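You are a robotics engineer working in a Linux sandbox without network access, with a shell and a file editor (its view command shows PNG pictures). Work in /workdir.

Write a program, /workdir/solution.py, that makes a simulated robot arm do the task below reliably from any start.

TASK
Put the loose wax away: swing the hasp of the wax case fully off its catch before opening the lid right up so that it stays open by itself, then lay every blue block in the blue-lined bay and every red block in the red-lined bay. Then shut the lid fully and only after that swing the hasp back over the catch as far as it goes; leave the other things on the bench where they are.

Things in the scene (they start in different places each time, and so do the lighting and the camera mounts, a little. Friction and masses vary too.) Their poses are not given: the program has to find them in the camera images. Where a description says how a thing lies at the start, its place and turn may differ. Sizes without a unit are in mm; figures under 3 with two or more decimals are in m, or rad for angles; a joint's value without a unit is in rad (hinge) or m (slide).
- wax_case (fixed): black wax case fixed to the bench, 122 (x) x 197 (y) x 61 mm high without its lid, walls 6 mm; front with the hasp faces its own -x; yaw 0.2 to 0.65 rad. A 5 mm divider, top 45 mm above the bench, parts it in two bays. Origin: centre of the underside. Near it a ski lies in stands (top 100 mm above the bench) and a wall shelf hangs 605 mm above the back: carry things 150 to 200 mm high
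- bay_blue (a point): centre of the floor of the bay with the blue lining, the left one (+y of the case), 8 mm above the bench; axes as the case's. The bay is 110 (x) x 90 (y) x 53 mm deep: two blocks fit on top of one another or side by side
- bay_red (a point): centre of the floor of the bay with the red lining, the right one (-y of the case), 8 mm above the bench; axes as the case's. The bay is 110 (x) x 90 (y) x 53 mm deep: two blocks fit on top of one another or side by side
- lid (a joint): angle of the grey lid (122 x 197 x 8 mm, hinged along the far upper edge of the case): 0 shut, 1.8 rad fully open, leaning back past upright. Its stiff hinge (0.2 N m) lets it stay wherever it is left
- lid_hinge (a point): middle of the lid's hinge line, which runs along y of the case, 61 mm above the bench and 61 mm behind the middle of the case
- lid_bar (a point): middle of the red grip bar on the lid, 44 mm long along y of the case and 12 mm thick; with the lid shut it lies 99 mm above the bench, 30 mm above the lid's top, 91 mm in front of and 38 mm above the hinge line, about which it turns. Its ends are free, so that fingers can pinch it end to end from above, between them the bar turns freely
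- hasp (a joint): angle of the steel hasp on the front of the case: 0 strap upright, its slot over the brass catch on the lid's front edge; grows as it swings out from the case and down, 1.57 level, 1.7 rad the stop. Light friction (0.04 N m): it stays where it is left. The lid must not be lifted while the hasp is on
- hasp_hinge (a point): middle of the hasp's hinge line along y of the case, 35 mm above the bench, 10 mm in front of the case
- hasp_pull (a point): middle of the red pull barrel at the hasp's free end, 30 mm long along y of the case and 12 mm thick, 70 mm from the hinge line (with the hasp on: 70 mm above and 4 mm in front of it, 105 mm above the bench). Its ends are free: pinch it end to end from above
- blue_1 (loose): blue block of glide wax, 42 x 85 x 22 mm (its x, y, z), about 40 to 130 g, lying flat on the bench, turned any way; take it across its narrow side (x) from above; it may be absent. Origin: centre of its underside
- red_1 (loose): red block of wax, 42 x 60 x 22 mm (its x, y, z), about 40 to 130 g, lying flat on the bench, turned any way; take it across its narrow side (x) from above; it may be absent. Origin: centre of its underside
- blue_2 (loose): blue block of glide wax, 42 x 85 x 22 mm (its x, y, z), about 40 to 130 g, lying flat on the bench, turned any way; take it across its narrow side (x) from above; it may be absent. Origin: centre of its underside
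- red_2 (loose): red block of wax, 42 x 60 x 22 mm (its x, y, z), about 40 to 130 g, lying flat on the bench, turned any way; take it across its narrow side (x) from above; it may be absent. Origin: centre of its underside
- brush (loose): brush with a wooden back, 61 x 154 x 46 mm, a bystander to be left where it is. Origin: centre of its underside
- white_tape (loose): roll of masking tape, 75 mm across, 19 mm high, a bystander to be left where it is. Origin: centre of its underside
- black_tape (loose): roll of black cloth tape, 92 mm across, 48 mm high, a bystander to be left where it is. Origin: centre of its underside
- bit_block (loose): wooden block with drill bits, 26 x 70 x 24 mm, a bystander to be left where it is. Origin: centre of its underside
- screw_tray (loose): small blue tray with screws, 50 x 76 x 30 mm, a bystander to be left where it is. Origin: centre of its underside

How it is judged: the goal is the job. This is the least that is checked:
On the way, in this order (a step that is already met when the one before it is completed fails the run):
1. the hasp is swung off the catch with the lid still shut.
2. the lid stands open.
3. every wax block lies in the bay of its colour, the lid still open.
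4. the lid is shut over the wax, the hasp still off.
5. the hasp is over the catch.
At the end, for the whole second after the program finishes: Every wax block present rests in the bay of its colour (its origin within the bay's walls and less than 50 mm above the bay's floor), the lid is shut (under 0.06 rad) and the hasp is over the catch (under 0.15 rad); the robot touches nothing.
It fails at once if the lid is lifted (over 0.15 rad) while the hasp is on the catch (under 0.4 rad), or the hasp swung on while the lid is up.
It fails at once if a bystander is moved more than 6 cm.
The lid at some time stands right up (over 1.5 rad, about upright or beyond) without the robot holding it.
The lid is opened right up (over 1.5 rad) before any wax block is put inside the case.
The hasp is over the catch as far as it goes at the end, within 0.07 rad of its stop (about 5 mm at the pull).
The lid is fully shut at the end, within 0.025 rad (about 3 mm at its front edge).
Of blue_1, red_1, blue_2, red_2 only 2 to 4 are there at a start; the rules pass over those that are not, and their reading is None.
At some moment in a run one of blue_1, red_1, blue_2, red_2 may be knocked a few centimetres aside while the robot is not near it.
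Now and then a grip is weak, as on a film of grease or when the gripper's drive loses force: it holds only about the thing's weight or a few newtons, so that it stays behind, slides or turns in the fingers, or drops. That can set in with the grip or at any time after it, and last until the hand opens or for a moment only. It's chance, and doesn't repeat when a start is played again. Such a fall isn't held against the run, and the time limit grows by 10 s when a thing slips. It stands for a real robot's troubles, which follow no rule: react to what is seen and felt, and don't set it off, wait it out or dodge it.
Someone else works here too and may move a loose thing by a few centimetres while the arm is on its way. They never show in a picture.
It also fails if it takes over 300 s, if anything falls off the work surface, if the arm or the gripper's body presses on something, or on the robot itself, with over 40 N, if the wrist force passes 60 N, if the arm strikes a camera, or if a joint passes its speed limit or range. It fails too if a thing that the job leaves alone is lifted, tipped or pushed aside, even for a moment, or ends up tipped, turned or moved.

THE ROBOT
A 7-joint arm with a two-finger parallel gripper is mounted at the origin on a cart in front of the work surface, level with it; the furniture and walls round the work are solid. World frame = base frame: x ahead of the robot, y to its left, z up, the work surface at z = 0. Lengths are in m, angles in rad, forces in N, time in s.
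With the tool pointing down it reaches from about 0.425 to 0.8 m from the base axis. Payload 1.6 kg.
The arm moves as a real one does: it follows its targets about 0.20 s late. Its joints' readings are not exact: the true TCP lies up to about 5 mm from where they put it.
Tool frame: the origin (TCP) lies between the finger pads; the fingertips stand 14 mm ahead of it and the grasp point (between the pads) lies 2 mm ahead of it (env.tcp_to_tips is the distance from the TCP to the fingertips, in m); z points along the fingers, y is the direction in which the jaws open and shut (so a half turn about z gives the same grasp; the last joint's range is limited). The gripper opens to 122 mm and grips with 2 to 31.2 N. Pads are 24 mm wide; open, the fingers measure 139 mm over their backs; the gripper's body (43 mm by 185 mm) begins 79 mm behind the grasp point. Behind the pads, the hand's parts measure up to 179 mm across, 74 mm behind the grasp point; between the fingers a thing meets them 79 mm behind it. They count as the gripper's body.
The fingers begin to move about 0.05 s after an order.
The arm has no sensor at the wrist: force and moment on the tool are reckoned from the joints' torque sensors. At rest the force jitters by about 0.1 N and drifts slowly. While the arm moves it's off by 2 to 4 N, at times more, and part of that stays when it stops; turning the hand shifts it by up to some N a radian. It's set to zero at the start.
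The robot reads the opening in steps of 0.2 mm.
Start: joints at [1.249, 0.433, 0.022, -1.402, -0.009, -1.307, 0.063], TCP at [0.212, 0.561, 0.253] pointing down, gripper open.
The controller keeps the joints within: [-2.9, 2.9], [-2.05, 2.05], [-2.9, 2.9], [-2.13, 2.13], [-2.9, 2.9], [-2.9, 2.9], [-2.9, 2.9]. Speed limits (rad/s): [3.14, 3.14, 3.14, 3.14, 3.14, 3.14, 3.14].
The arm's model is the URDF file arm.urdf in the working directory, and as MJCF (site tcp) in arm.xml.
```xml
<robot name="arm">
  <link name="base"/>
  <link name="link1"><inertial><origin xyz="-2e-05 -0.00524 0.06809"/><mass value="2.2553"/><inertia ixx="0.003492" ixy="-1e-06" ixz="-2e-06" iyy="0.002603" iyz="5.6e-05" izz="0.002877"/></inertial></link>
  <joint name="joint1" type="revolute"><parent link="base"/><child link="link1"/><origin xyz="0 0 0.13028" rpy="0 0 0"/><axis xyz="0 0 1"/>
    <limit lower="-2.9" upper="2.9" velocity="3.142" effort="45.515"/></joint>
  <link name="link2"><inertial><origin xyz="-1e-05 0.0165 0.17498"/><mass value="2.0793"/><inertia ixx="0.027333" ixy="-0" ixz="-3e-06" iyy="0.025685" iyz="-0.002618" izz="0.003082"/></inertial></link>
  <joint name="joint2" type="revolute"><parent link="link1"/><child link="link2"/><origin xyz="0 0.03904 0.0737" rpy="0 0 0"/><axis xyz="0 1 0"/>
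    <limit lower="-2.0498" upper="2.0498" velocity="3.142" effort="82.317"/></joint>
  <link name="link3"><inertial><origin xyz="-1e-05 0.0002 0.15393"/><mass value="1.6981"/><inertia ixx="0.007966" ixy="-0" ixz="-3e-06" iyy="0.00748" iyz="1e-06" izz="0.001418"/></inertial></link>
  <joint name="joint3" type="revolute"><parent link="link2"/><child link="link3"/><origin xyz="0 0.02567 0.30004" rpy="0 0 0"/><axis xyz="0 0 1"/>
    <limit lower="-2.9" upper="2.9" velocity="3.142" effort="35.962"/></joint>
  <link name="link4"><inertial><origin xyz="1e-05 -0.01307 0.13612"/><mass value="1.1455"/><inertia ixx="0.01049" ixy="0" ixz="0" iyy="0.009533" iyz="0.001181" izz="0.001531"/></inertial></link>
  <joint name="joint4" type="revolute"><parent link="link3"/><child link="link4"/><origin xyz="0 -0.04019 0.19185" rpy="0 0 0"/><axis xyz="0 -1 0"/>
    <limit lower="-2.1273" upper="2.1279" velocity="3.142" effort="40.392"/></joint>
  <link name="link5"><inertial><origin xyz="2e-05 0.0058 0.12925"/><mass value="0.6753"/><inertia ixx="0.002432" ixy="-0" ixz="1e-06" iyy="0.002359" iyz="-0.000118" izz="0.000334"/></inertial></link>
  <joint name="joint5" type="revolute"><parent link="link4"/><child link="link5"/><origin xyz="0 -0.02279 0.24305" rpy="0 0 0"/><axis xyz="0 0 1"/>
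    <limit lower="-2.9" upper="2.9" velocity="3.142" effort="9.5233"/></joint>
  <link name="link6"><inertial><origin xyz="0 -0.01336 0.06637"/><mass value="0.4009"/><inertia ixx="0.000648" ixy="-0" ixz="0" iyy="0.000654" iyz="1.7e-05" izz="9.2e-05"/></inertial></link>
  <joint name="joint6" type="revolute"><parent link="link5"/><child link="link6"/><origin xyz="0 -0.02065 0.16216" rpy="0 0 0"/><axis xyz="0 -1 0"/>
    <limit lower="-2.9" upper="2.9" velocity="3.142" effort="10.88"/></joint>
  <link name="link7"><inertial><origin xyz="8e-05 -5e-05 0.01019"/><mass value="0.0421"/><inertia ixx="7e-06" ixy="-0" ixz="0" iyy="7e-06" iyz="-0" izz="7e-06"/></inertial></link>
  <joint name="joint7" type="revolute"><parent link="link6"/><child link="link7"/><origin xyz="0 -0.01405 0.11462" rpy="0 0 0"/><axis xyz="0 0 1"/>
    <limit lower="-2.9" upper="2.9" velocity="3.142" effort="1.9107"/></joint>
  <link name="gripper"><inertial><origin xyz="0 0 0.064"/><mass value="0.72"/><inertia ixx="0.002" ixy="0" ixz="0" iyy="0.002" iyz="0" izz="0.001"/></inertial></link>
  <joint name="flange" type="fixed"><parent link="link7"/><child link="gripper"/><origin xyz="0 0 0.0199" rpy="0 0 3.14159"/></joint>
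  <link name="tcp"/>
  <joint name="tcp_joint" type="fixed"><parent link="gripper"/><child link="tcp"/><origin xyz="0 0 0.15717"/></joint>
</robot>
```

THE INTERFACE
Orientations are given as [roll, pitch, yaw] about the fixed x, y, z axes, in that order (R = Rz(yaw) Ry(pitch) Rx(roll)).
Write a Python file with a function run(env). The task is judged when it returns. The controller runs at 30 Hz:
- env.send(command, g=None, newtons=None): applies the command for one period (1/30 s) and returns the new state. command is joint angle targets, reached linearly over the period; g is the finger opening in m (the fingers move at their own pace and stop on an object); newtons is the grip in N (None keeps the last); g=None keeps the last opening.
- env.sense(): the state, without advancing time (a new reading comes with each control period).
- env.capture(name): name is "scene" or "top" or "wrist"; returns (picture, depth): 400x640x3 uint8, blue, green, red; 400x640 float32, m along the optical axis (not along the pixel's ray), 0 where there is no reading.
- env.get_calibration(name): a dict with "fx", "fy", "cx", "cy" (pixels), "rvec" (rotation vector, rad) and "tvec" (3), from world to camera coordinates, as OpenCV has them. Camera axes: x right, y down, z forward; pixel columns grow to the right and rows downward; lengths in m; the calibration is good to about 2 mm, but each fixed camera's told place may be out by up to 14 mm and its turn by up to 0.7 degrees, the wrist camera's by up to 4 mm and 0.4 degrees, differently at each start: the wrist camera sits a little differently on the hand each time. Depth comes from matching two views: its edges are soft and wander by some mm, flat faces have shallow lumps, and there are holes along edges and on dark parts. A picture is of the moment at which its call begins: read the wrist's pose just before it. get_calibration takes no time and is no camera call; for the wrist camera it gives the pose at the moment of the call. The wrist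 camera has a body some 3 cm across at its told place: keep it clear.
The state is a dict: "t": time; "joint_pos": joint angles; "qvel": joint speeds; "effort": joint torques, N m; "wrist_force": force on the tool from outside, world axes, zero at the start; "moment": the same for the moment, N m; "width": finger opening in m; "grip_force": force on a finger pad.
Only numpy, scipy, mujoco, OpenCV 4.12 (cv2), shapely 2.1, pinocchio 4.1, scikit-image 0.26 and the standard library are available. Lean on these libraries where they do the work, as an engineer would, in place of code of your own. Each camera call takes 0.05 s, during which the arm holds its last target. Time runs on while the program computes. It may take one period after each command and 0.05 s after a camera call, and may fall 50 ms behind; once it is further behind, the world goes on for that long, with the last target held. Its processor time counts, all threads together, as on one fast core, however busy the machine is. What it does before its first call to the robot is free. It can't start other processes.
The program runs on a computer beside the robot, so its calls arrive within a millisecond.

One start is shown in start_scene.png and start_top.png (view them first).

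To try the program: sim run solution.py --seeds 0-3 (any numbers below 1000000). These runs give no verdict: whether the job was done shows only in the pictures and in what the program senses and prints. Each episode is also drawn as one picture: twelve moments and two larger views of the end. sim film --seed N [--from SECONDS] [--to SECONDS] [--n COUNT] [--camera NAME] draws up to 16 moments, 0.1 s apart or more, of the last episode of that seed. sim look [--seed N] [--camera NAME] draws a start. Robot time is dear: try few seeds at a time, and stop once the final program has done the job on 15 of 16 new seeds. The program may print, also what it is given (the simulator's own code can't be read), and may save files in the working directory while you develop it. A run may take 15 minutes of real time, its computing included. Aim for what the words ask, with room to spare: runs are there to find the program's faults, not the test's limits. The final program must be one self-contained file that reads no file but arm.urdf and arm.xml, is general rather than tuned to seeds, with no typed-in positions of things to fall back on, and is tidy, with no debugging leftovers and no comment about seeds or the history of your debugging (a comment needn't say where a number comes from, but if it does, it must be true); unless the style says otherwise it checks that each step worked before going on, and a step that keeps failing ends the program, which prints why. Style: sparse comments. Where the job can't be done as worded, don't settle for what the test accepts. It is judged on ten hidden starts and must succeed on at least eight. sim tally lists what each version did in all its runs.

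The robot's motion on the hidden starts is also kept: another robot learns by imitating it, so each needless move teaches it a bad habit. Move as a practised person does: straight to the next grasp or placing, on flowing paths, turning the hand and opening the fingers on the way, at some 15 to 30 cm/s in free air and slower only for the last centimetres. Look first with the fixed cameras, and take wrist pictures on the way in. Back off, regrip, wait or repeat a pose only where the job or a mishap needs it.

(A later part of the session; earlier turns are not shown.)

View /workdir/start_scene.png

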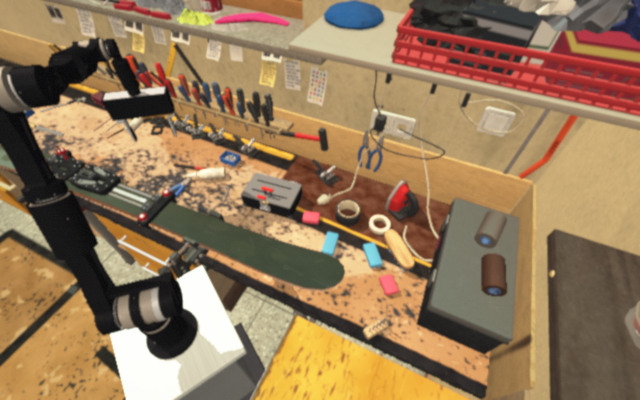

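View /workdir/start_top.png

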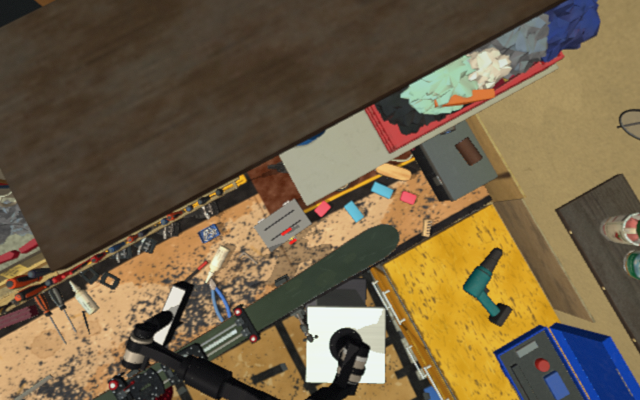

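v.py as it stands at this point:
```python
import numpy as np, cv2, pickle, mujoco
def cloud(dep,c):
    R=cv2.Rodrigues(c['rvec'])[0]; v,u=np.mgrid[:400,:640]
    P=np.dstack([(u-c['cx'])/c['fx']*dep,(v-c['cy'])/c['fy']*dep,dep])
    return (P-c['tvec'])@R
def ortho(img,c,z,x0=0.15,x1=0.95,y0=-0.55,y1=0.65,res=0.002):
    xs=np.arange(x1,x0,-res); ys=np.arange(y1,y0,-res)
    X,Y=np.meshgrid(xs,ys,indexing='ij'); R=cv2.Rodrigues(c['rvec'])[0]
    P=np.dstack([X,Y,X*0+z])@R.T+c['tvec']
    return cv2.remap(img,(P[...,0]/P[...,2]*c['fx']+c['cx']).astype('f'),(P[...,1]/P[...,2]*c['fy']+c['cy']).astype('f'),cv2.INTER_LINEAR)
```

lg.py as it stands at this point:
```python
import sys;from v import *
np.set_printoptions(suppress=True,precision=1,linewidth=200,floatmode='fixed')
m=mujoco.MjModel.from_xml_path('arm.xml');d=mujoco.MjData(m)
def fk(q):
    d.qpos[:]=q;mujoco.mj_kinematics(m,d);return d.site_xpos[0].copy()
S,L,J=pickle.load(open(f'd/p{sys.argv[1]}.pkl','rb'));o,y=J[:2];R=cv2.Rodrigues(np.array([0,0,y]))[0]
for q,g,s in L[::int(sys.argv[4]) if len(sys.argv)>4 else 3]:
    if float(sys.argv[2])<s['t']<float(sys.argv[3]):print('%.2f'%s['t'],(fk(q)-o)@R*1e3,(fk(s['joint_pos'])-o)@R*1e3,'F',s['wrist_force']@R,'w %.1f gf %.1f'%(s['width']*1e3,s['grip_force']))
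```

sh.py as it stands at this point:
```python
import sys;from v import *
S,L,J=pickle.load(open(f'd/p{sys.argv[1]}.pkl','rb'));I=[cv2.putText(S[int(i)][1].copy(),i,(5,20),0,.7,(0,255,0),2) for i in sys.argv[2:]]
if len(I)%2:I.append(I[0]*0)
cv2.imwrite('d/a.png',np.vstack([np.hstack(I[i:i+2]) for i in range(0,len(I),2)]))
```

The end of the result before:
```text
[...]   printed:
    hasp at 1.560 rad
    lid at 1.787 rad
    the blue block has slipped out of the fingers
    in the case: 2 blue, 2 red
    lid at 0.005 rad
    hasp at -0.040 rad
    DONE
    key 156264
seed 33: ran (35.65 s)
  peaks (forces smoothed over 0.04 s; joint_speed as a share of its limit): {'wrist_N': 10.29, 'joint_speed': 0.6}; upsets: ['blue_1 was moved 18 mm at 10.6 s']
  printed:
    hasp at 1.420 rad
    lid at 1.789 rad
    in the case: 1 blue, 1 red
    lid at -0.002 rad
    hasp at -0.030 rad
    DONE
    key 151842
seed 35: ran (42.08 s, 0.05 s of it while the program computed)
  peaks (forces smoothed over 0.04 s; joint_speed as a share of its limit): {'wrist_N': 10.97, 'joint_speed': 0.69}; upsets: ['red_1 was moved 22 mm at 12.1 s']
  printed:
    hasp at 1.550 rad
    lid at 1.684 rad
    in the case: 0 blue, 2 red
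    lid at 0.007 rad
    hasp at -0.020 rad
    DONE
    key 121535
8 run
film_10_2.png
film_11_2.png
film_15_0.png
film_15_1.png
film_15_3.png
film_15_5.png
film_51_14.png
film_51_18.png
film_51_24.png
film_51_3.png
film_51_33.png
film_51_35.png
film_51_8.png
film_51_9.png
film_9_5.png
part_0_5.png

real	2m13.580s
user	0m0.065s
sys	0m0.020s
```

```bash
cd /workdir; for i in 9 24 18 35; do echo == $i; cut -c1-250 d/t$i.txt; done; grep hand d/t8.txt d/t0.txt d/t5.txt
cat > ev.py <<'E'
import sys;from v import *
np.set_printoptions(suppress=True,precision=2,linewidth=200)
m=mujoco.MjModel.from_xml_path('arm.xml');d=mujoco.MjData(m)
def fk(q):
    d.qpos[:]=q;mujoco.mj_kinematics(m,d);return d.site_xpos[0].copy()
I=[]
for n in sys.argv[1:]:
    S,L,J=pickle.load(open(f'd/p{n}.pkl','rb'));t=np.array([s['t'] for _,_,s in L]);Q=np.array([s['joint_pos'] for _,_,s in L]);P=np.array([fk(q) for q in Q])
    F=np.array([s['wrist_force'] for _,_,s in L]);v=np.r_[0,np.linalg.norm(np.diff(P,axis=0),axis=1)/np.diff(t)]
    sh=9
    for q in Q[::3]:
        fk(q);X=np.linspace(d.xpos[4],d.xpos[6],15);a=X@[.866,.5,0];b=X@[-.5,.866,0]
        sh=min(sh,np.linalg.norm(np.maximum(np.c_[.53-a,b+.13,abs(X[:,2]-.612)-.008],0),axis=1).min())
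    print(n,'qmax',abs(Q).max(0),'shelf %.3f'%sh)
    im=np.full((220,1900,3),255,'u1')
    for k in range(0,64,2):cv2.line(im,(k*30,0),(k*30,220),(230,230,230));cv2.putText(im,str(k),(k*30,10),0,.35,(0,0,0))
    for y,c in [(P[:,2]*700,(255,0,0)),(v*500,(0,160,0)),(np.linalg.norm(F,axis=1)*6,(0,0,255)),(np.array([s['grip_force'] for _,_,s in L])*3,(0,0,0))]:
        cv2.polylines(im,[np.c_[t*30,215-y].astype('i4')],0,c,1,16)
    I.append(cv2.putText(im,n,(1850,40),0,.7,(0,0,0)))
cv2.imwrite('d/b.png',np.vstack(I))
E
python ev.py 3 8 9 14 18 24 33 35
```

View /workdir/d/b.png

```text
== 9
2.45-2.53 #3 refine_case Case(origin=array([ 0.53 ,  0.331, -0.001]), yaw=np.float64(0.5512)) {'blue': 2, 'red': 2} elbow 0.8 [ 0.    -0.002  0.005]
5.50-5.58 #4 measure 1.5599999999999992
9.35-9.43 #5 measure 1.6617187342928155
9.63-9.77 #7 next_grasp G(B(blue [ 0.529 -0.207  0.011] yaw 2.43 n [0. 0. 1.] seen 0.77) [ 0.529 -0.207  0.018  2.432  0.     0.     0.7  ] op 0.072 side 0 cost 0.4 True)
12.43-12.58 #8 look_at_block G(B(blue [ 0.509 -0.221  0.011] yaw 2.43 n [0. 0. 1.] seen 0.72) [ 0.509 -0.221  0.018  2.432  0.     0.     0.7  ] op 0.072 side 0 cost 0.4 True)
12.78-12.93 #9 look_at_block G(B(blue [ 0.508 -0.222  0.01 ] yaw 2.41 n [0. 0. 1.] seen 0.75) [ 0.508 -0.222  0.017  2.413  0.     0.     0.7  ] op 0.072 side 0 cost 0.4 True)
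16.83-16.92 #10 look_in_hand B(blue [ 0.001 -0.002  0.008] yaw 0.02 n [-0.003 -0.004 -1.   ] seen 1.00)
13.87-18.05 #10 place True
18.05-18.33 #13 take_stock {'blue': 1, 'red': 0} [B(blue [ 0.57  -0.12   0.011] yaw 2.32 n [0. 0. 1.] seen 0.68), B(red [0.503 0.04  0.011] yaw 2.22 n [0. 0. 1.] seen 0.57), B(red [ 0.504 -0.053  0.011] yaw -2.85 n [0. 0. 1.] seen 0.51)] {'blue': arr
18.33-18.43 #13 next_grasp G(B(blue [ 0.57  -0.12   0.011] yaw 2.32 n [0. 0. 1.] seen 0.68) [ 0.58  -0.13   0.018  2.318  0.     0.     0.7  ] op 0.072 side 0 cost 1.1 True)
21.03-21.15 #14 look_at_block G(B(blue [ 0.571 -0.12   0.01 ] yaw 2.32 n [0. 0. 1.] seen 0.75) [ 0.58  -0.13   0.017  2.318  0.     0.     0.7  ] op 0.072 side 0 cost 1.1 True)
24.88-24.97 #15 look_in_hand B(blue [ 0.014 -0.001  0.008] yaw 0.02 n [-0.003 -0.005 -1.   ] seen 1.00)
22.32-26.17 #15 place True
26.17-26.45 #18 take_stock {'blue': 2, 'red': 0} [B(red [0.504 0.039 0.011] yaw 2.28 n [0. 0. 1.] seen 0.58), B(red [ 0.504 -0.052  0.011] yaw -2.85 n [0. 0. 1.] seen 0.53)] {'blue': array([0.002, 0.048, 0.041])}
26.45-26.52 #18 next_grasp G(B(red [0.504 0.039 0.011] yaw 2.28 n [0. 0. 1.] seen 0.58) [0.504 0.039 0.026 2.281 0.    0.2   0.7  ] op 0.072 side 0 cost 2.8 True)
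28.48-28.63 #19 look_at_block G(B(red [0.505 0.039 0.01 ] yaw 2.20 n [0. 0. 1.] seen 0.67) [0.505 0.039 0.025 2.199 0.    0.2   0.7  ] op 0.072 side 0 cost 2.8 True)
31.60-31.68 #20 look_in_hand B(red [0.001 0.    0.015] yaw 0.03 n [ 0.006 -0.193 -0.981] seen 1.00)
29.80-32.98 #20 place True
32.98-33.27 #23 take_stock {'blue': 2, 'red': 1} [B(red [ 0.505 -0.053  0.011] yaw -2.85 n [0. 0. 1.] seen 0.55)] {'blue': array([0.002, 0.048, 0.041]), 'red': array([ 0.001, -0.045,  0.019])}
33.27-33.30 #23 next_grasp G(B(red [ 0.505 -0.053  0.011] yaw -2.85 n [0. 0. 1.] seen 0.55) [ 0.52  -0.048  0.018  0.295  0.     0.     0.7  ] op 0.072 side 0 cost 2.4 True)
36.03-36.15 #24 look_at_block G(B(red [ 0.509 -0.054  0.01 ] yaw -2.83 n [0. 0. 1.] seen 0.67) [ 0.509 -0.054  0.018  0.314  0.17   0.     0.7  ] op 0.072 side 0 cost 1.7 True)
36.38-36.50 #25 look_at_block G(B(red [ 0.509 -0.054  0.01 ] yaw -2.83 n [0. 0. 1.] seen 0.67) [ 0.509 -0.054  0.018  0.314  0.17   0.     0.7  ] op 0.072 side 0 cost 1.7 True)
37.53-39.13 #25 place False
39.13-39.38 #28 take_stock {'blue': 2, 'red': 1} [B(red [ 0.505 -0.053  0.01 ] yaw -2.83 n [0. 0. 1.] seen 0.67)] {'blue': array([0.002, 0.048, 0.041]), 'red': array([ 0.001, -0.045,  0.019])}
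39.38-39.42 #28 next_grasp G(B(red [ 0.505 -0.053  0.01 ] yaw -2.83 n [0. 0. 1.] seen 0.67) [ 0.52  -0.048  0.017  0.314  0.     0.     0.7  ] op 0.072 side 0 cost 2.4 True)
39.98-40.10 #29 look_at_block G(B(red [ 0.506 -0.052  0.01 ] yaw -2.83 n [0. 0. 1.] seen 0.65) [ 0.521 -0.047  0.017  0.314  0.     0.     0.7  ] op 0.072 side 0 cost 2.4 True)
43.73-43.82 #30 look_in_hand B(red [-0.018 -0.002  0.008] yaw 0.00 n [-0.002 -0.002 -1.   ] seen 1.00)
41.30-45.18 #30 place True
45.18-45.50 #33 take_stock {'blue': 2, 'red': 2} [] {'blue': array([0.002, 0.048, 0.041]), 'red': array([ 0.001, -0.045,  0.041])}
49.90-49.98 #34 measure 0.0007394223101406389
53.55-53.63 #35 measure -0.05000000000000003
== 24
2.37-2.45 #3 refine_case Case(origin=array([ 0.526,  0.296, -0.001]), yaw=np.float64(0.4288000000000001)) {'blue': 2, 'red': 2} elbow 0.6000000000000001 [-0.003  0.003  0.002]
5.42-5.50 #4 measure 1.5599999999999992
9.43-9.52 #5 measure 1.787290705443321
9.75-9.88 #7 next_grasp G(B(blue [ 0.628 -0.031  0.011] yaw -2.39 n [0. 0. 1.] seen 0.75) [ 0.628 -0.031  0.018  0.748  0.     0.     0.6  ] op 0.072 side 0 cost 0.8 True)
12.22-12.33 #8 look_at_block G(B(blue [ 0.598 -0.043  0.01 ] yaw -2.43 n [0. 0. 1.] seen 0.76) [ 0.598 -0.043  0.017  0.71   0.     0.     0.6  ] op 0.072 side 0 cost 0.9 True)
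12.63-12.75 #9 look_at_block G(B(blue [ 0.598 -0.043  0.01 ] yaw -2.43 n [0. 0. 1.] seen 0.77) [ 0.598 -0.043  0.017  0.71   0.     0.     0.6  ] op 0.072 side 0 cost 0.9 True)
13.68-15.28 #9 place False
15.28-15.63 #12 take_stock {'blue': 0, 'red': 0} [B(blue [ 0.504 -0.218  0.011] yaw 1.83 n [0. 0. 1.] seen 0.68), B(blue [ 0.593 -0.043  0.01 ] yaw -2.41 n [0. 0. 1.] seen 0.75), B(red [0.511 0.025 0.01 ] yaw -1.80 n [0. 0. 1.] seen 0.70), B(red [ 0.
15.63-15.77 #12 next_grasp G(B(red [0.511 0.025 0.01 ] yaw -1.80 n [0. 0. 1.] seen 0.70) [0.511 0.025 0.018 1.338 0.17  0.    0.6  ] op 0.072 side 0 cost 1.3 True)
16.60-16.75 #13 look_at_block G(B(red [0.508 0.026 0.01 ] yaw -1.80 n [0. 0. 1.] seen 0.71) [0.508 0.026 0.018 1.338 0.17  0.    0.6  ] op 0.072 side 0 cost 1.3 True)
19.92-20.00 #14 look_in_hand B(red [ 0.002 -0.002  0.008] yaw 0.03 n [-0.163 -0.009 -0.987] seen 1.00)
17.88-21.30 #14 place True
21.30-21.58 #17 take_stock {'blue': 0, 'red': 1} [B(blue [ 0.588 -0.046  0.011] yaw -2.39 n [0. 0. 1.] seen 0.73), B(blue [ 0.504 -0.218  0.011] yaw 1.87 n [0. 0. 1.] seen 0.70), B(red [ 0.56  -0.123  0.011] yaw -2.27 n [0. 0. 1.] seen 0.59)] {'red':
21.58-21.68 #17 next_grasp G(B(blue [ 0.588 -0.046  0.011] yaw -2.39 n [0. 0. 1.] seen 0.73) [ 0.588 -0.046  0.018  0.748  0.     0.     0.6  ] op 0.072 side 0 cost 0.8 True)
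24.08-24.23 #18 look_at_block G(B(blue [ 0.591 -0.042  0.01 ] yaw -2.41 n [0. 0. 1.] seen 0.74) [ 0.591 -0.042  0.017  0.729  0.     0.     0.6  ] op 0.072 side 0 cost 0.9 True)
27.97-28.05 #19 look_in_hand B(blue [-0.    -0.001  0.007] yaw 0.00 n [-0.003 -0.001 -1.   ] seen 1.00)
25.30-29.32 #19 place True
29.32-29.63 #22 take_stock {'blue': 1, 'red': 1} [B(blue [ 0.506 -0.217  0.011] yaw 1.85 n [0. 0. 1.] seen 0.73), B(red [ 0.56  -0.124  0.011] yaw -2.24 n [0. 0. 1.] seen 0.59)] {'red': array([-0.013, -0.047,  0.019]), 'blue': array([0.001, 0.048, 0.
29.63-29.70 #22 next_grasp G(B(blue [ 0.506 -0.217  0.011] yaw 1.85 n [0. 0. 1.] seen 0.73) [ 0.506 -0.217  0.019  1.847 -0.17   0.     0.6  ] op 0.072 side 0 cost 1.2 True)
32.57-32.68 #23 look_at_block G(B(blue [ 0.5   -0.216  0.01 ] yaw 1.85 n [0. 0. 1.] seen 0.75) [ 0.5   -0.216  0.018  1.847 -0.17   0.     0.6  ] op 0.072 side 0 cost 1.2 True)
36.68-36.77 #24 look_in_hand B(blue [-0.003 -0.002  0.008] yaw 0.01 n [ 0.243 -0.001 -0.97 ] seen 1.00)
33.92-38.07 #24 place True
38.07-38.35 #27 take_stock {'blue': 2, 'red': 1} [B(red [ 0.561 -0.123  0.011] yaw -2.26 n [0. 0. 1.] seen 0.56)] {'red': array([-0.013, -0.047,  0.019]), 'blue': array([0.003, 0.05 , 0.042])}
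38.35-38.38 #27 next_grasp G(B(red [ 0.561 -0.123  0.011] yaw -2.26 n [0. 0. 1.] seen 0.56) [ 0.561 -0.123  0.02   0.886  0.34   0.     0.6  ] op 0.072 side 0 cost 2.2 True)
41.12-41.23 #28 look_at_block G(B(red [ 0.561 -0.121  0.011] yaw -2.32 n [0. 0. 1.] seen 0.69) [ 0.566 -0.115  0.019  0.823  0.17   0.     0.6  ] op 0.072 side 0 cost 2.2 True)
41.43-41.55 #29 look_at_block G(B(red [ 0.561 -0.121  0.011] yaw -2.32 n [0. 0. 1.] seen 0.67) [ 0.567 -0.116  0.018  0.823  0.17   0.     0.6  ] op 0.072 side 0 cost 2.2 True)
44.95-45.03 #30 look_in_hand B(red [-0.005 -0.002  0.009] yaw 0.02 n [-0.164 -0.006 -0.986] seen 1.00)
42.62-46.50 #30 place True
46.50-46.78 #33 take_stock {'blue': 2, 'red': 2} [] {'red': array([-0.007, -0.043,  0.041]), 'blue': array([0.003, 0.05 , 0.042])}
51.28-51.37 #34 measure 0.00506435361625257
55.03-55.12 #35 measure -0.040000000000000036
== 18
2.08-2.17 #3 refine_case Case(origin=array([ 0.5  ,  0.35 , -0.001]), yaw=np.float64(0.22880000000000006)) {'blue': 1, 'red': 1} elbow 0.0 [ 0.003 -0.001  0.006]
5.13-5.22 #4 measure 1.5399999999999991
9.05-9.13 #5 measure 1.643993795579334
9.33-9.43 #7 next_grasp G(B(red [ 0.609 -0.034  0.011] yaw 1.97 n [0. 0. 1.] seen 0.71) [ 0.609 -0.034  0.018  1.967  0.     0.     0.   ] op 0.072 side 0 cost 0.4 True)
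11.53-11.65 #8 look_at_block G(B(red [ 0.606 -0.031  0.01 ] yaw 1.92 n [0. 0. 1.] seen 0.71) [ 0.606 -0.031  0.017  1.923  0.     0.     0.   ] op 0.072 side 0 cost 0.4 True)
15.02-15.10 #9 look_in_hand B(red [-0.002 -0.001  0.007] yaw 0.06 n [-0.003  0.    -1.   ] seen 1.00)
12.82-16.27 #9 place True
16.27-16.55 #12 take_stock {'blue': 0, 'red': 1} [B(blue [ 0.584 -0.272  0.011] yaw -2.59 n [0. 0. 1.] seen 0.67)] {'red': array([ 0.002, -0.048,  0.019])}
16.55-16.62 #12 next_grasp G(B(blue [ 0.584 -0.272  0.011] yaw -2.59 n [0. 0. 1.] seen 0.67) [ 0.584 -0.272  0.028  0.553 -0.17  -0.2    0.   ] op 0.072 side 0 cost 4.6 True)
19.75-19.97 #13 look_at_block G(B(blue [ 0.615 -0.253  0.01 ] yaw -2.59 n [0. 0. 1.] seen 0.78) [ 0.615 -0.253  0.025  0.547  0.    -0.2    0.   ] op 0.072 side 0 cost 6.0 True)
20.23-20.42 #14 look_at_block G(B(blue [ 0.616 -0.254  0.011] yaw -2.59 n [0. 0. 1.] seen 0.79) [ 0.616 -0.254  0.025  0.547  0.    -0.2    0.   ] op 0.072 side 0 cost 5.2 True)
24.85-24.93 #15 look_in_hand B(blue [ 0.001 -0.002  0.014] yaw 0.01 n [ 0.002  0.192 -0.981] seen 1.00)
21.45-26.20 #15 place True
26.20-26.48 #18 take_stock {'blue': 1, 'red': 1} [] {'red': array([ 0.002, -0.048,  0.019]), 'blue': array([0.004, 0.045, 0.02 ])}
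30.82-30.90 #19 measure 0.005397382827723847
34.53-34.62 #20 measure -0.020000000000000046
== 35
2.90-2.98 #3 refine_case Case(origin=array([ 0.518,  0.315, -0.001]), yaw=np.float64(0.6284000000000002)) {'blue': 0, 'red': 2} elbow -0.8 [ 0.002 -0.001  0.001]
5.72-5.80 #4 measure 1.5499999999999992
9.53-9.62 #5 measure 1.6842211994002698
9.82-9.98 #7 next_grasp G(B(red [0.587 0.013 0.011] yaw -2.55 n [0. 0. 1.] seen 0.60) [ 0.587  0.013  0.018 -2.551  0.     0.    -0.7  ] op 0.072 side 0 cost 0.0 True)
11.72-11.83 #8 look_at_block G(B(red [0.59  0.012 0.01 ] yaw -2.53 n [0. 0. 1.] seen 0.70) [ 0.59   0.012  0.017 -2.532  0.     0.    -0.7  ] op 0.072 side 0 cost 0.0 True)
14.70-14.78 #9 look_in_hand B(red [ 0.    -0.002  0.007] yaw 0.00 n [-0.01   0.005 -1.   ] seen 1.00)
13.00-15.92 #9 place True
15.92-16.20 #12 take_stock {'blue': 0, 'red': 1} [B(red [ 0.604 -0.316  0.011] yaw -2.34 n [0. 0. 1.] seen 0.61)] {'red': array([-0.   , -0.047,  0.02 ])}
16.20-16.37 #12 next_grasp G(B(red [ 0.604 -0.316  0.011] yaw -2.34 n [0. 0. 1.] seen 0.61) [ 0.604 -0.316  0.019 -3.908  0.17   0.    -1.   ] op 0.090 side 1 cost 7.1 True)
19.17-19.48 #13 look_at_block G(B(red [ 0.605 -0.316  0.01 ] yaw -2.28 n [0. 0. 1.] seen 0.70) [ 0.605 -0.316  0.018 -3.852  0.17   0.    -0.85 ] op 0.090 side 1 cost 7.1 True)
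19.75-20.03 #14 look_at_block G(B(red [ 0.605 -0.315  0.011] yaw -2.28 n [0. 0. 1.] seen 0.70) [ 0.605 -0.315  0.019 -3.852  0.17   0.    -0.85 ] op 0.090 side 1 cost 7.1 True)
21.97-22.05 #15 look_in_hand B(red [ 0.001 -0.002  0.008] yaw -1.56 n [-0.164 -0.006 -0.986] seen 1.00)
21.07-24.72 #15 place False
24.72-24.97 #18 take_stock {'blue': 0, 'red': 1} [B(red [ 0.59  -0.238  0.011] yaw -1.96 n [0. 0. 1.] seen 0.73)] {'red': array([-0.   , -0.047,  0.02 ])}
24.97-25.00 #18 next_grasp G(B(red [ 0.59  -0.238  0.011] yaw -1.96 n [0. 0. 1.] seen 0.73) [ 0.59  -0.238  0.018 -1.96   0.     0.    -0.7  ] op 0.072 side 0 cost 0.2 True)
26.50-26.62 #19 look_at_block G(B(red [ 0.588 -0.239  0.01 ] yaw -1.92 n [0. 0. 1.] seen 0.71) [ 0.588 -0.239  0.017 -1.923  0.     0.    -0.7  ] op 0.072 side 0 cost 0.2 True)
30.35-30.43 #20 look_in_hand B(red [ 0.001 -0.001  0.007] yaw 0.02 n [-0.007  0.007 -1.   ] seen 1.00)
27.85-31.60 #20 place True
31.60-31.85 #23 take_stock {'blue': 0, 'red': 2} [] {'red': array([-0.001, -0.048,  0.042])}
36.12-36.20 #24 measure 0.006807063891864286
39.83-39.92 #25 measure -0.020000000000000046
d/t8.txt:15.77-15.85 #10 look_in_hand B(red [ 0.    -0.002  0.007] yaw 0.02 n [-0.003 -0.003 -1.   ] seen 1.00)
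d/t8.txt:25.15-25.23 #15 look_in_hand B(blue [-0.    -0.001  0.007] yaw 0.01 n [-0.006 -0.002 -1.   ] seen 1.00)
d/t8.txt:32.37-32.45 #20 look_in_hand B(red [0.003 0.001 0.017] yaw 0.04 n [-0.154 -0.188 -0.97 ] seen 1.00)
d/t8.txt:42.38-42.47 #27 look_in_hand B(blue [-0.001  0.     0.016] yaw 0.00 n [ 0.006 -0.196 -0.981] seen 1.00)
d/t0.txt:14.72-14.80 #9 look_in_hand B(red [ 0.001 -0.001  0.01 ] yaw 0.03 n [-0.001  0.002 -1.   ] seen 1.00)
d/t0.txt:22.80-22.88 #14 look_in_hand B(blue [ 0.    -0.002  0.008] yaw 0.01 n [-0.001  0.002 -1.   ] seen 1.00)
d/t0.txt:31.27-31.35 #20 look_in_hand B(red [-0.    -0.003  0.008] yaw -1.56 n [ 0.166 -0.003 -0.986] seen 1.00)
d/t0.txt:37.25-37.33 #25 look_in_hand B(red [0.003 0.    0.015] yaw 0.05 n [ 0.006 -0.186 -0.983] seen 1.00)
d/t5.txt:15.62-15.70 #11 look_in_hand B(blue [ 0.014 -0.002  0.007] yaw 0.01 n [-0.006  0.002 -1.   ] seen 1.00)
d/t5.txt:24.70-24.78 #16 look_in_hand B(blue [ 0.008 -0.004  0.016] yaw 0.09 n [-0.329  0.179 -0.927] seen 1.00)
3 qmax [1.43 0.98 1.   1.81 0.94 1.38 2.88] shelf 0.089
8 qmax [1.25 0.76 0.71 1.99 0.86 1.42 2.73] shelf 0.091
9 qmax [1.25 0.71 0.8  2.02 0.63 1.31 2.83] shelf 0.095
14 qmax [1.29 0.99 0.9  1.78 0.85 1.31 2.8 ] shelf 0.102
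18 qmax [1.25 0.7  0.03 1.84 0.21 1.31 2.78] shelf 0.087
24 qmax [1.25 0.71 0.61 2.01 0.6  1.39 2.83] shelf 0.070
33 qmax [1.25 0.7  0.31 1.95 0.25 1.39 2.82] shelf 0.084
35 qmax [1.25 1.08 1.   1.75 0.96 1.53 2.89] shelf 0.094
```

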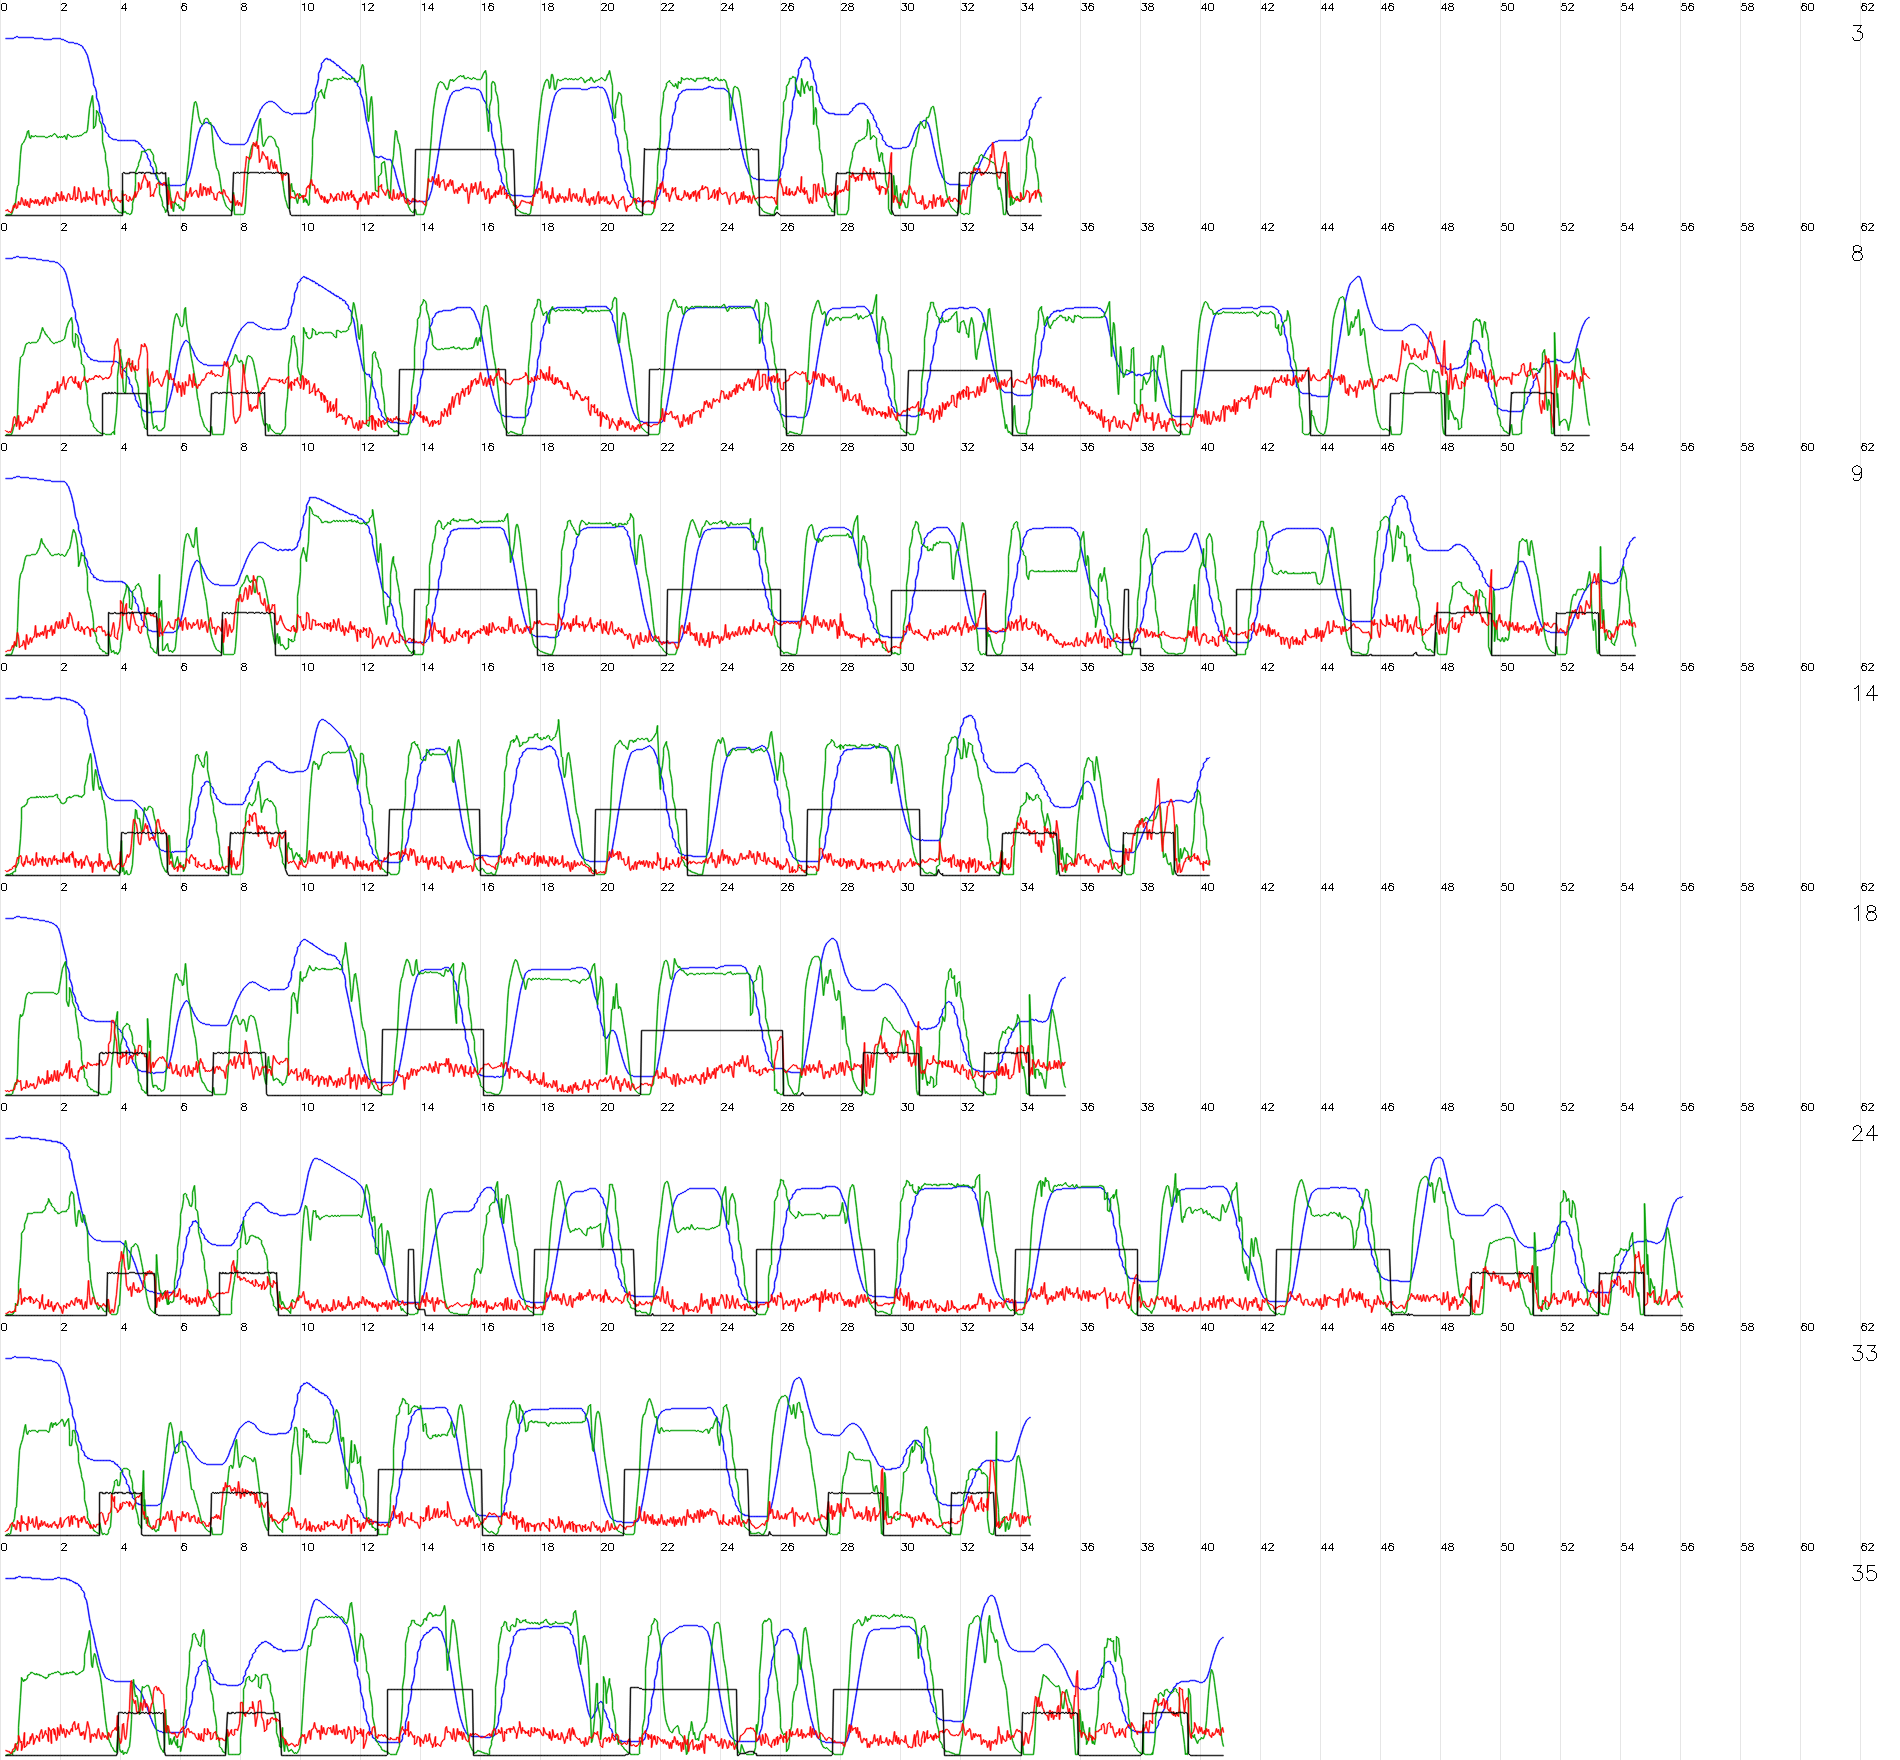

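```bash
cd /workdir; python lg.py 14 30.4 31.6 2; echo; python lg.py 35 24.1 25.4 2; echo; python lg.py 9 46.4 47.4 2; echo;python lg.py 33 23.8 25.8 2; sed -n '/^3[4-9]/p' d/t8.txt | cut -c1-200; python sh.py 35 14 16 21 5
```

View /workdir/d/a.png

```text
30.42 [-26.2  48.4  49.1] [-25.4  54.8  54.3] F [ 0.3  1.3 -0.6] w 41.9 gf 22.0
30.48 [-26.2  48.4  49.1] [-25.5  52.8  52.3] F [ 0.5  1.3 -0.6] w 41.9 gf 22.0
30.55 [-26.2  48.4  49.1] [-25.6  51.2  51.1] F [ 1.2  1.3 -0.8] w 41.9 gf 22.0
30.62 [-26.2  48.4  49.1] [-25.7  49.9  50.4] F [1.4 1.1 0.5] w 41.9 gf 22.0
30.68 [-26.2  48.4  49.1] [-25.8  48.9  49.9] F [1.7 0.5 0.5] w 42.6 gf 0.0
30.75 [-26.2  48.4  49.1] [-25.6  48.1  50.0] F [2.3 1.1 0.2] w 51.1 gf 0.0
30.82 [-26.2  48.4  49.1] [-25.6  47.7  49.9] F [ 2.0  0.7 -0.1] w 56.3 gf 0.0
30.98 [-26.2  48.4  49.3] [-25.9  47.6  49.5] F [2.3 0.8 1.1] w 58.0 gf 0.0
31.10 [-26.2  48.4  51.3] [-26.0  47.5  49.4] F [2.1 0.9 1.1] w 58.0 gf 0.0
31.17 [-26.2  48.4  56.3] [-26.0  47.5  49.4] F [2.0 0.4 1.0] w 58.8 gf 0.0
31.23 [-26.2  48.4  64.8] [-26.5  47.0  49.5] F [2.3 0.7 1.0] w 65.2 gf 0.0
31.30 [-26.2  48.4  77.2] [-27.6  47.0  49.8] F [ 2.0  1.7 -3.1] w 67.2 gf 0.9
31.37 [-26.2  48.4  93.5] [-29.8  47.2  54.5] F [ 2.0  1.9 -2.0] w 67.9 gf 0.0
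31.43 [-26.2  48.4 111.8] [-30.5  46.3  65.0] F [ 0.7  0.6 -2.2] w 67.9 gf 0.0
31.50 [-26.2  48.4 130.5] [-27.8  44.3  79.0] F [ 1.1  0.3 -2.6] w 68.1 gf 0.0
31.57 [-26.2  48.4 149.2] [-27.0  43.2  94.9] F [ 1.4  2.1 -0.8] w 68.1 gf 0.0

24.15 [-266.7 -490.3   23.4] [-262.9 -493.2   53.5] F [-0.6  2.5  0.4] w 59.9 gf 22.0
24.22 [-266.7 -490.3   20.1] [-263.5 -492.4   42.6] F [ 0.4  1.5 -0.8] w 59.9 gf 22.0
24.28 [-266.7 -490.3   19.3] [-264.3 -491.8   34.0] F [-0.1  1.2 -0.3] w 59.9 gf 22.0
24.35 [-266.7 -490.3   19.3] [-265.1 -491.4   27.9] F [-0.9  1.6  0.3] w 59.9 gf 22.0
24.42 [-266.7 -490.3   19.3] [-265.5 -491.1   24.1] F [0.3 0.4 2.1] w 59.9 gf 22.0
24.48 [-266.7 -490.3   19.3] [-265.7 -490.9   22.1] F [0.2 0.6 0.5] w 59.9 gf 22.0
24.55 [-266.7 -490.3   19.3] [-265.8 -490.8   21.0] F [-0.4  0.5  1.4] w 59.9 gf 22.0
24.62 [-266.7 -490.3   19.3] [-266.1 -490.7   20.6] F [-0.3  1.1  1.9] w 64.1 gf 0.0
24.68 [-266.7 -490.3   19.3] [-265.9 -490.6   20.4] F [0.4 1.0 3.1] w 72.7 gf 0.5
24.80 [-266.7 -490.3   19.3] [-264.9 -490.1   20.3] F [-1.2  0.2  3.6] w 75.8 gf 0.6
24.97 [-266.7 -490.3   20.3] [-264.9 -490.1   20.3] F [-0.4  0.4  4.4] w 75.9 gf 1.0
25.03 [-266.7 -490.3   23.6] [-265.0 -490.1   20.3] F [0.9 0.9 4.2] w 75.9 gf 1.2
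25.10 [-266.7 -490.3   30.3] [-264.9 -490.1   20.3] F [0.2 0.3 4.4] w 75.9 gf 1.1
25.17 [-266.7 -490.3   40.7] [-265.4 -489.8   20.4] F [ 1.0 -0.1  3.7] w 75.9 gf 0.4
25.23 [-266.7 -490.3   55.2] [-267.6 -487.3   20.9] F [ 0.5  1.7 -1.4] w 75.9 gf 0.0
25.30 [-266.7 -490.3   72.8] [-269.8 -485.4   26.1] F [ 0.6  2.0 -2.5] w 75.9 gf 0.0
25.37 [-266.7 -490.3   91.4] [-269.7 -486.7   38.4] F [ 0.3  0.6 -1.4] w 75.9 gf 0.0

46.47 [ 50.0 -21.0 225.9] [  9.5 -42.2 216.6] F [-3.6  2.2 -1.7] w 68.1 gf 0.0
46.53 [ 65.1 -15.5 225.9] [ 21.8 -35.8 222.4] F [-3.7  2.8 -0.9] w 68.1 gf 0.0
46.60 [ 80.1  -9.9 225.8] [ 36.7 -28.7 227.0] F [-4.7  4.7 -0.2] w 68.1 gf 0.0
46.67 [ 94.5  -4.6 222.7] [ 50.4 -21.4 228.0] F [-3.6  4.1 -1.6] w 68.1 gf 0.0
46.73 [104.1  -1.1 211.4] [ 65.2 -14.2 228.5] F [-3.0  2.2 -1.1] w 68.1 gf 0.0
46.80 [107.0  -0.0 194.9] [ 79.4  -7.2 226.6] F [-3.9  4.3 -1.8] w 68.1 gf 0.0
46.87 [107.1  -0.0 180.5] [ 91.9  -2.2 221.4] F [-2.9  4.3 -1.0] w 68.1 gf 0.0
46.93 [107.1  -0.0 169.6] [100.4  -0.9 212.3] F [-2.2  2.9  0.6] w 68.1 gf 0.0
47.00 [107.1  -0.0 161.4] [104.1   0.4 199.4] F [-2.0  4.6 -0.6] w 68.1 gf 0.0
47.07 [107.1   0.0 155.2] [106.1   1.3 187.9] F [-0.9  3.8 -0.7] w 68.1 gf 0.0
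47.13 [107.1   0.0 151.0] [107.3   1.6 178.2] F [-1.4  3.4  2.3] w 68.1 gf 0.3
47.20 [107.1   0.0 149.3] [107.5   2.0 169.6] F [-4.8  3.5  2.3] w 68.1 gf 0.9
47.27 [107.1   0.0 149.2] [108.0   2.7 162.2] F [-1.5  3.9 -1.4] w 68.1 gf 0.0
47.33 [107.1   0.0 149.2] [107.5   2.8 156.7] F [-2.0  3.9 -0.8] w 68.1 gf 0.0

23.83 [ -0.2 -52.0 147.7] [ -7.1 -71.1 172.9] F [-2.3 -3.0 -0.8] w 41.9 gf 22.0
23.90 [  0.7 -48.4 130.0] [ -4.4 -57.5 166.5] F [-1.9 -2.2  1.0] w 41.9 gf 22.0
23.97 [  0.9 -47.5 111.4] [ -0.0 -48.5 159.2] F [-1.6 -0.7  0.0] w 41.9 gf 22.0
24.03 [  0.9 -47.5  92.8] [  3.1 -45.1 146.8] F [ 0.8 -2.0  0.6] w 41.9 gf 22.0
24.10 [  0.9 -47.5  74.9] [  3.1 -42.7 130.9] F [-1.1 -2.9  1.4] w 41.9 gf 22.0
24.17 [  0.9 -47.5  59.8] [  3.3 -41.2 113.8] F [-1.7 -1.2  0.5] w 41.9 gf 22.0
24.23 [  0.9 -47.5  48.4] [  3.6 -40.7  96.6] F [-0.7 -1.7 -0.2] w 41.9 gf 22.0
24.30 [  0.9 -47.5  39.8] [  3.6 -41.1  80.6] F [-1.2 -1.5 -1.7] w 41.9 gf 22.0
24.37 [  0.9 -47.5  33.3] [  3.6 -42.3  67.1] F [-0.2 -2.0  0.3] w 41.9 gf 22.0
24.43 [  0.9 -47.5  28.7] [  3.4 -43.4  56.1] F [-2.1 -1.9 -0.4] w 41.9 gf 22.0
24.50 [  0.9 -47.5  26.6] [  3.2 -44.3  47.3] F [-2.4 -1.8  1.1] w 41.9 gf 22.0
24.57 [  0.9 -47.5  26.4] [  3.2 -44.8  40.1] F [-0.3 -1.5  0.8] w 41.9 gf 22.0
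24.63 [  0.9 -47.5  26.4] [  2.5 -45.3  34.8] F [-1.8 -2.4  1.1] w 41.9 gf 22.0
24.70 [  0.9 -47.5  26.4] [  2.1 -45.6  31.6] F [-0.6 -1.2  0.3] w 41.9 gf 22.0
24.77 [  0.9 -47.5  26.4] [  1.8 -45.7  29.6] F [-1.4 -1.9  0.2] w 41.9 gf 22.0
24.83 [  0.9 -47.5  26.4] [  1.6 -45.7  28.5] F [-1.0 -1.8  0.0] w 41.9 gf 22.0
24.90 [  0.9 -47.5  26.4] [  1.4 -45.8  27.7] F [-1.2 -2.0 -0.3] w 41.9 gf 22.0
24.97 [  0.9 -47.5  26.4] [  1.2 -46.2  27.2] F [-0.7 -2.5  0.4] w 42.6 gf 0.0
25.03 [  0.9 -47.5  26.4] [  1.4 -46.4  27.1] F [-0.3 -2.1 -0.0] w 51.1 gf 0.0
25.10 [  0.9 -47.5  26.4] [  1.3 -46.5  26.9] F [-0.5 -1.5  0.0] w 56.3 gf 0.0
25.27 [  0.9 -47.5  26.6] [  1.0 -46.7  26.6] F [ 0.0 -1.3 -0.1] w 58.0 gf 0.0
25.38 [  0.9 -47.5  28.6] [  0.9 -46.8  26.5] F [-0.3 -1.6 -0.5] w 58.0 gf 0.0
25.45 [  0.9 -47.5  33.6] [  0.9 -46.8  26.5] F [-0.4 -1.5 -0.7] w 58.8 gf 0.0
25.52 [  0.9 -47.5  42.1] [  0.4 -46.9  26.5] F [ 0.2 -1.7 -1.0] w 65.2 gf 0.0
25.58 [  0.9 -47.5  54.6] [ -1.1 -47.0  27.0] F [ 1.2 -1.7 -1.0] w 67.4 gf 0.0
25.65 [  0.9 -47.5  70.8] [ -4.4 -48.3  32.1] F [-0.1 -2.5 -4.9] w 67.9 gf 1.1
25.72 [  0.9 -47.5  89.2] [ -4.0 -48.4  42.2] F [-1.0 -3.7 -1.9] w 67.9 gf 0.0
25.78 [  0.9 -47.5 107.8] [ -2.3 -48.3  55.7] F [-1.0 -2.0 -1.7] w 68.1 gf 0.0
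34.13-34.17 #23 next_grasp G(B(blue [ 0.581 -0.159  0.011] yaw -1.85 n [0. 0. 1.] seen 0.66) [ 0.581 -0.159  0.026  1.294  0.     0.2    0.7  ] op 0.072 side 0 cost 4.2 True)
36.87-37.02 #24 look_at_block G(B(blue [ 0.582 -0.161  0.01 ] yaw -1.85 n [0. 0. 1.] seen 0.75) [ 0.589 -0.135  0.021  1.294  0.55   0.     0.7  ] op 0.072 side 0 cost 4.6 True)
37.58-37.70 #25 look_at_block G(B(blue [ 0.583 -0.161  0.011] yaw -1.85 n [0. 0. 1.] seen 0.75) [ 0.583 -0.161  0.025  1.294  0.     0.2    0.7  ] op 0.072 side 0 cost 3.8 True)
38.27-38.38 #26 look_at_block G(B(blue [ 0.583 -0.159  0.011] yaw -1.85 n [0. 0. 1.] seen 0.75) [ 0.583 -0.159  0.025  1.294  0.     0.2    0.7  ] op 0.072 side 0 cost 3.8 True)
39.45-43.77 #27 place True
```

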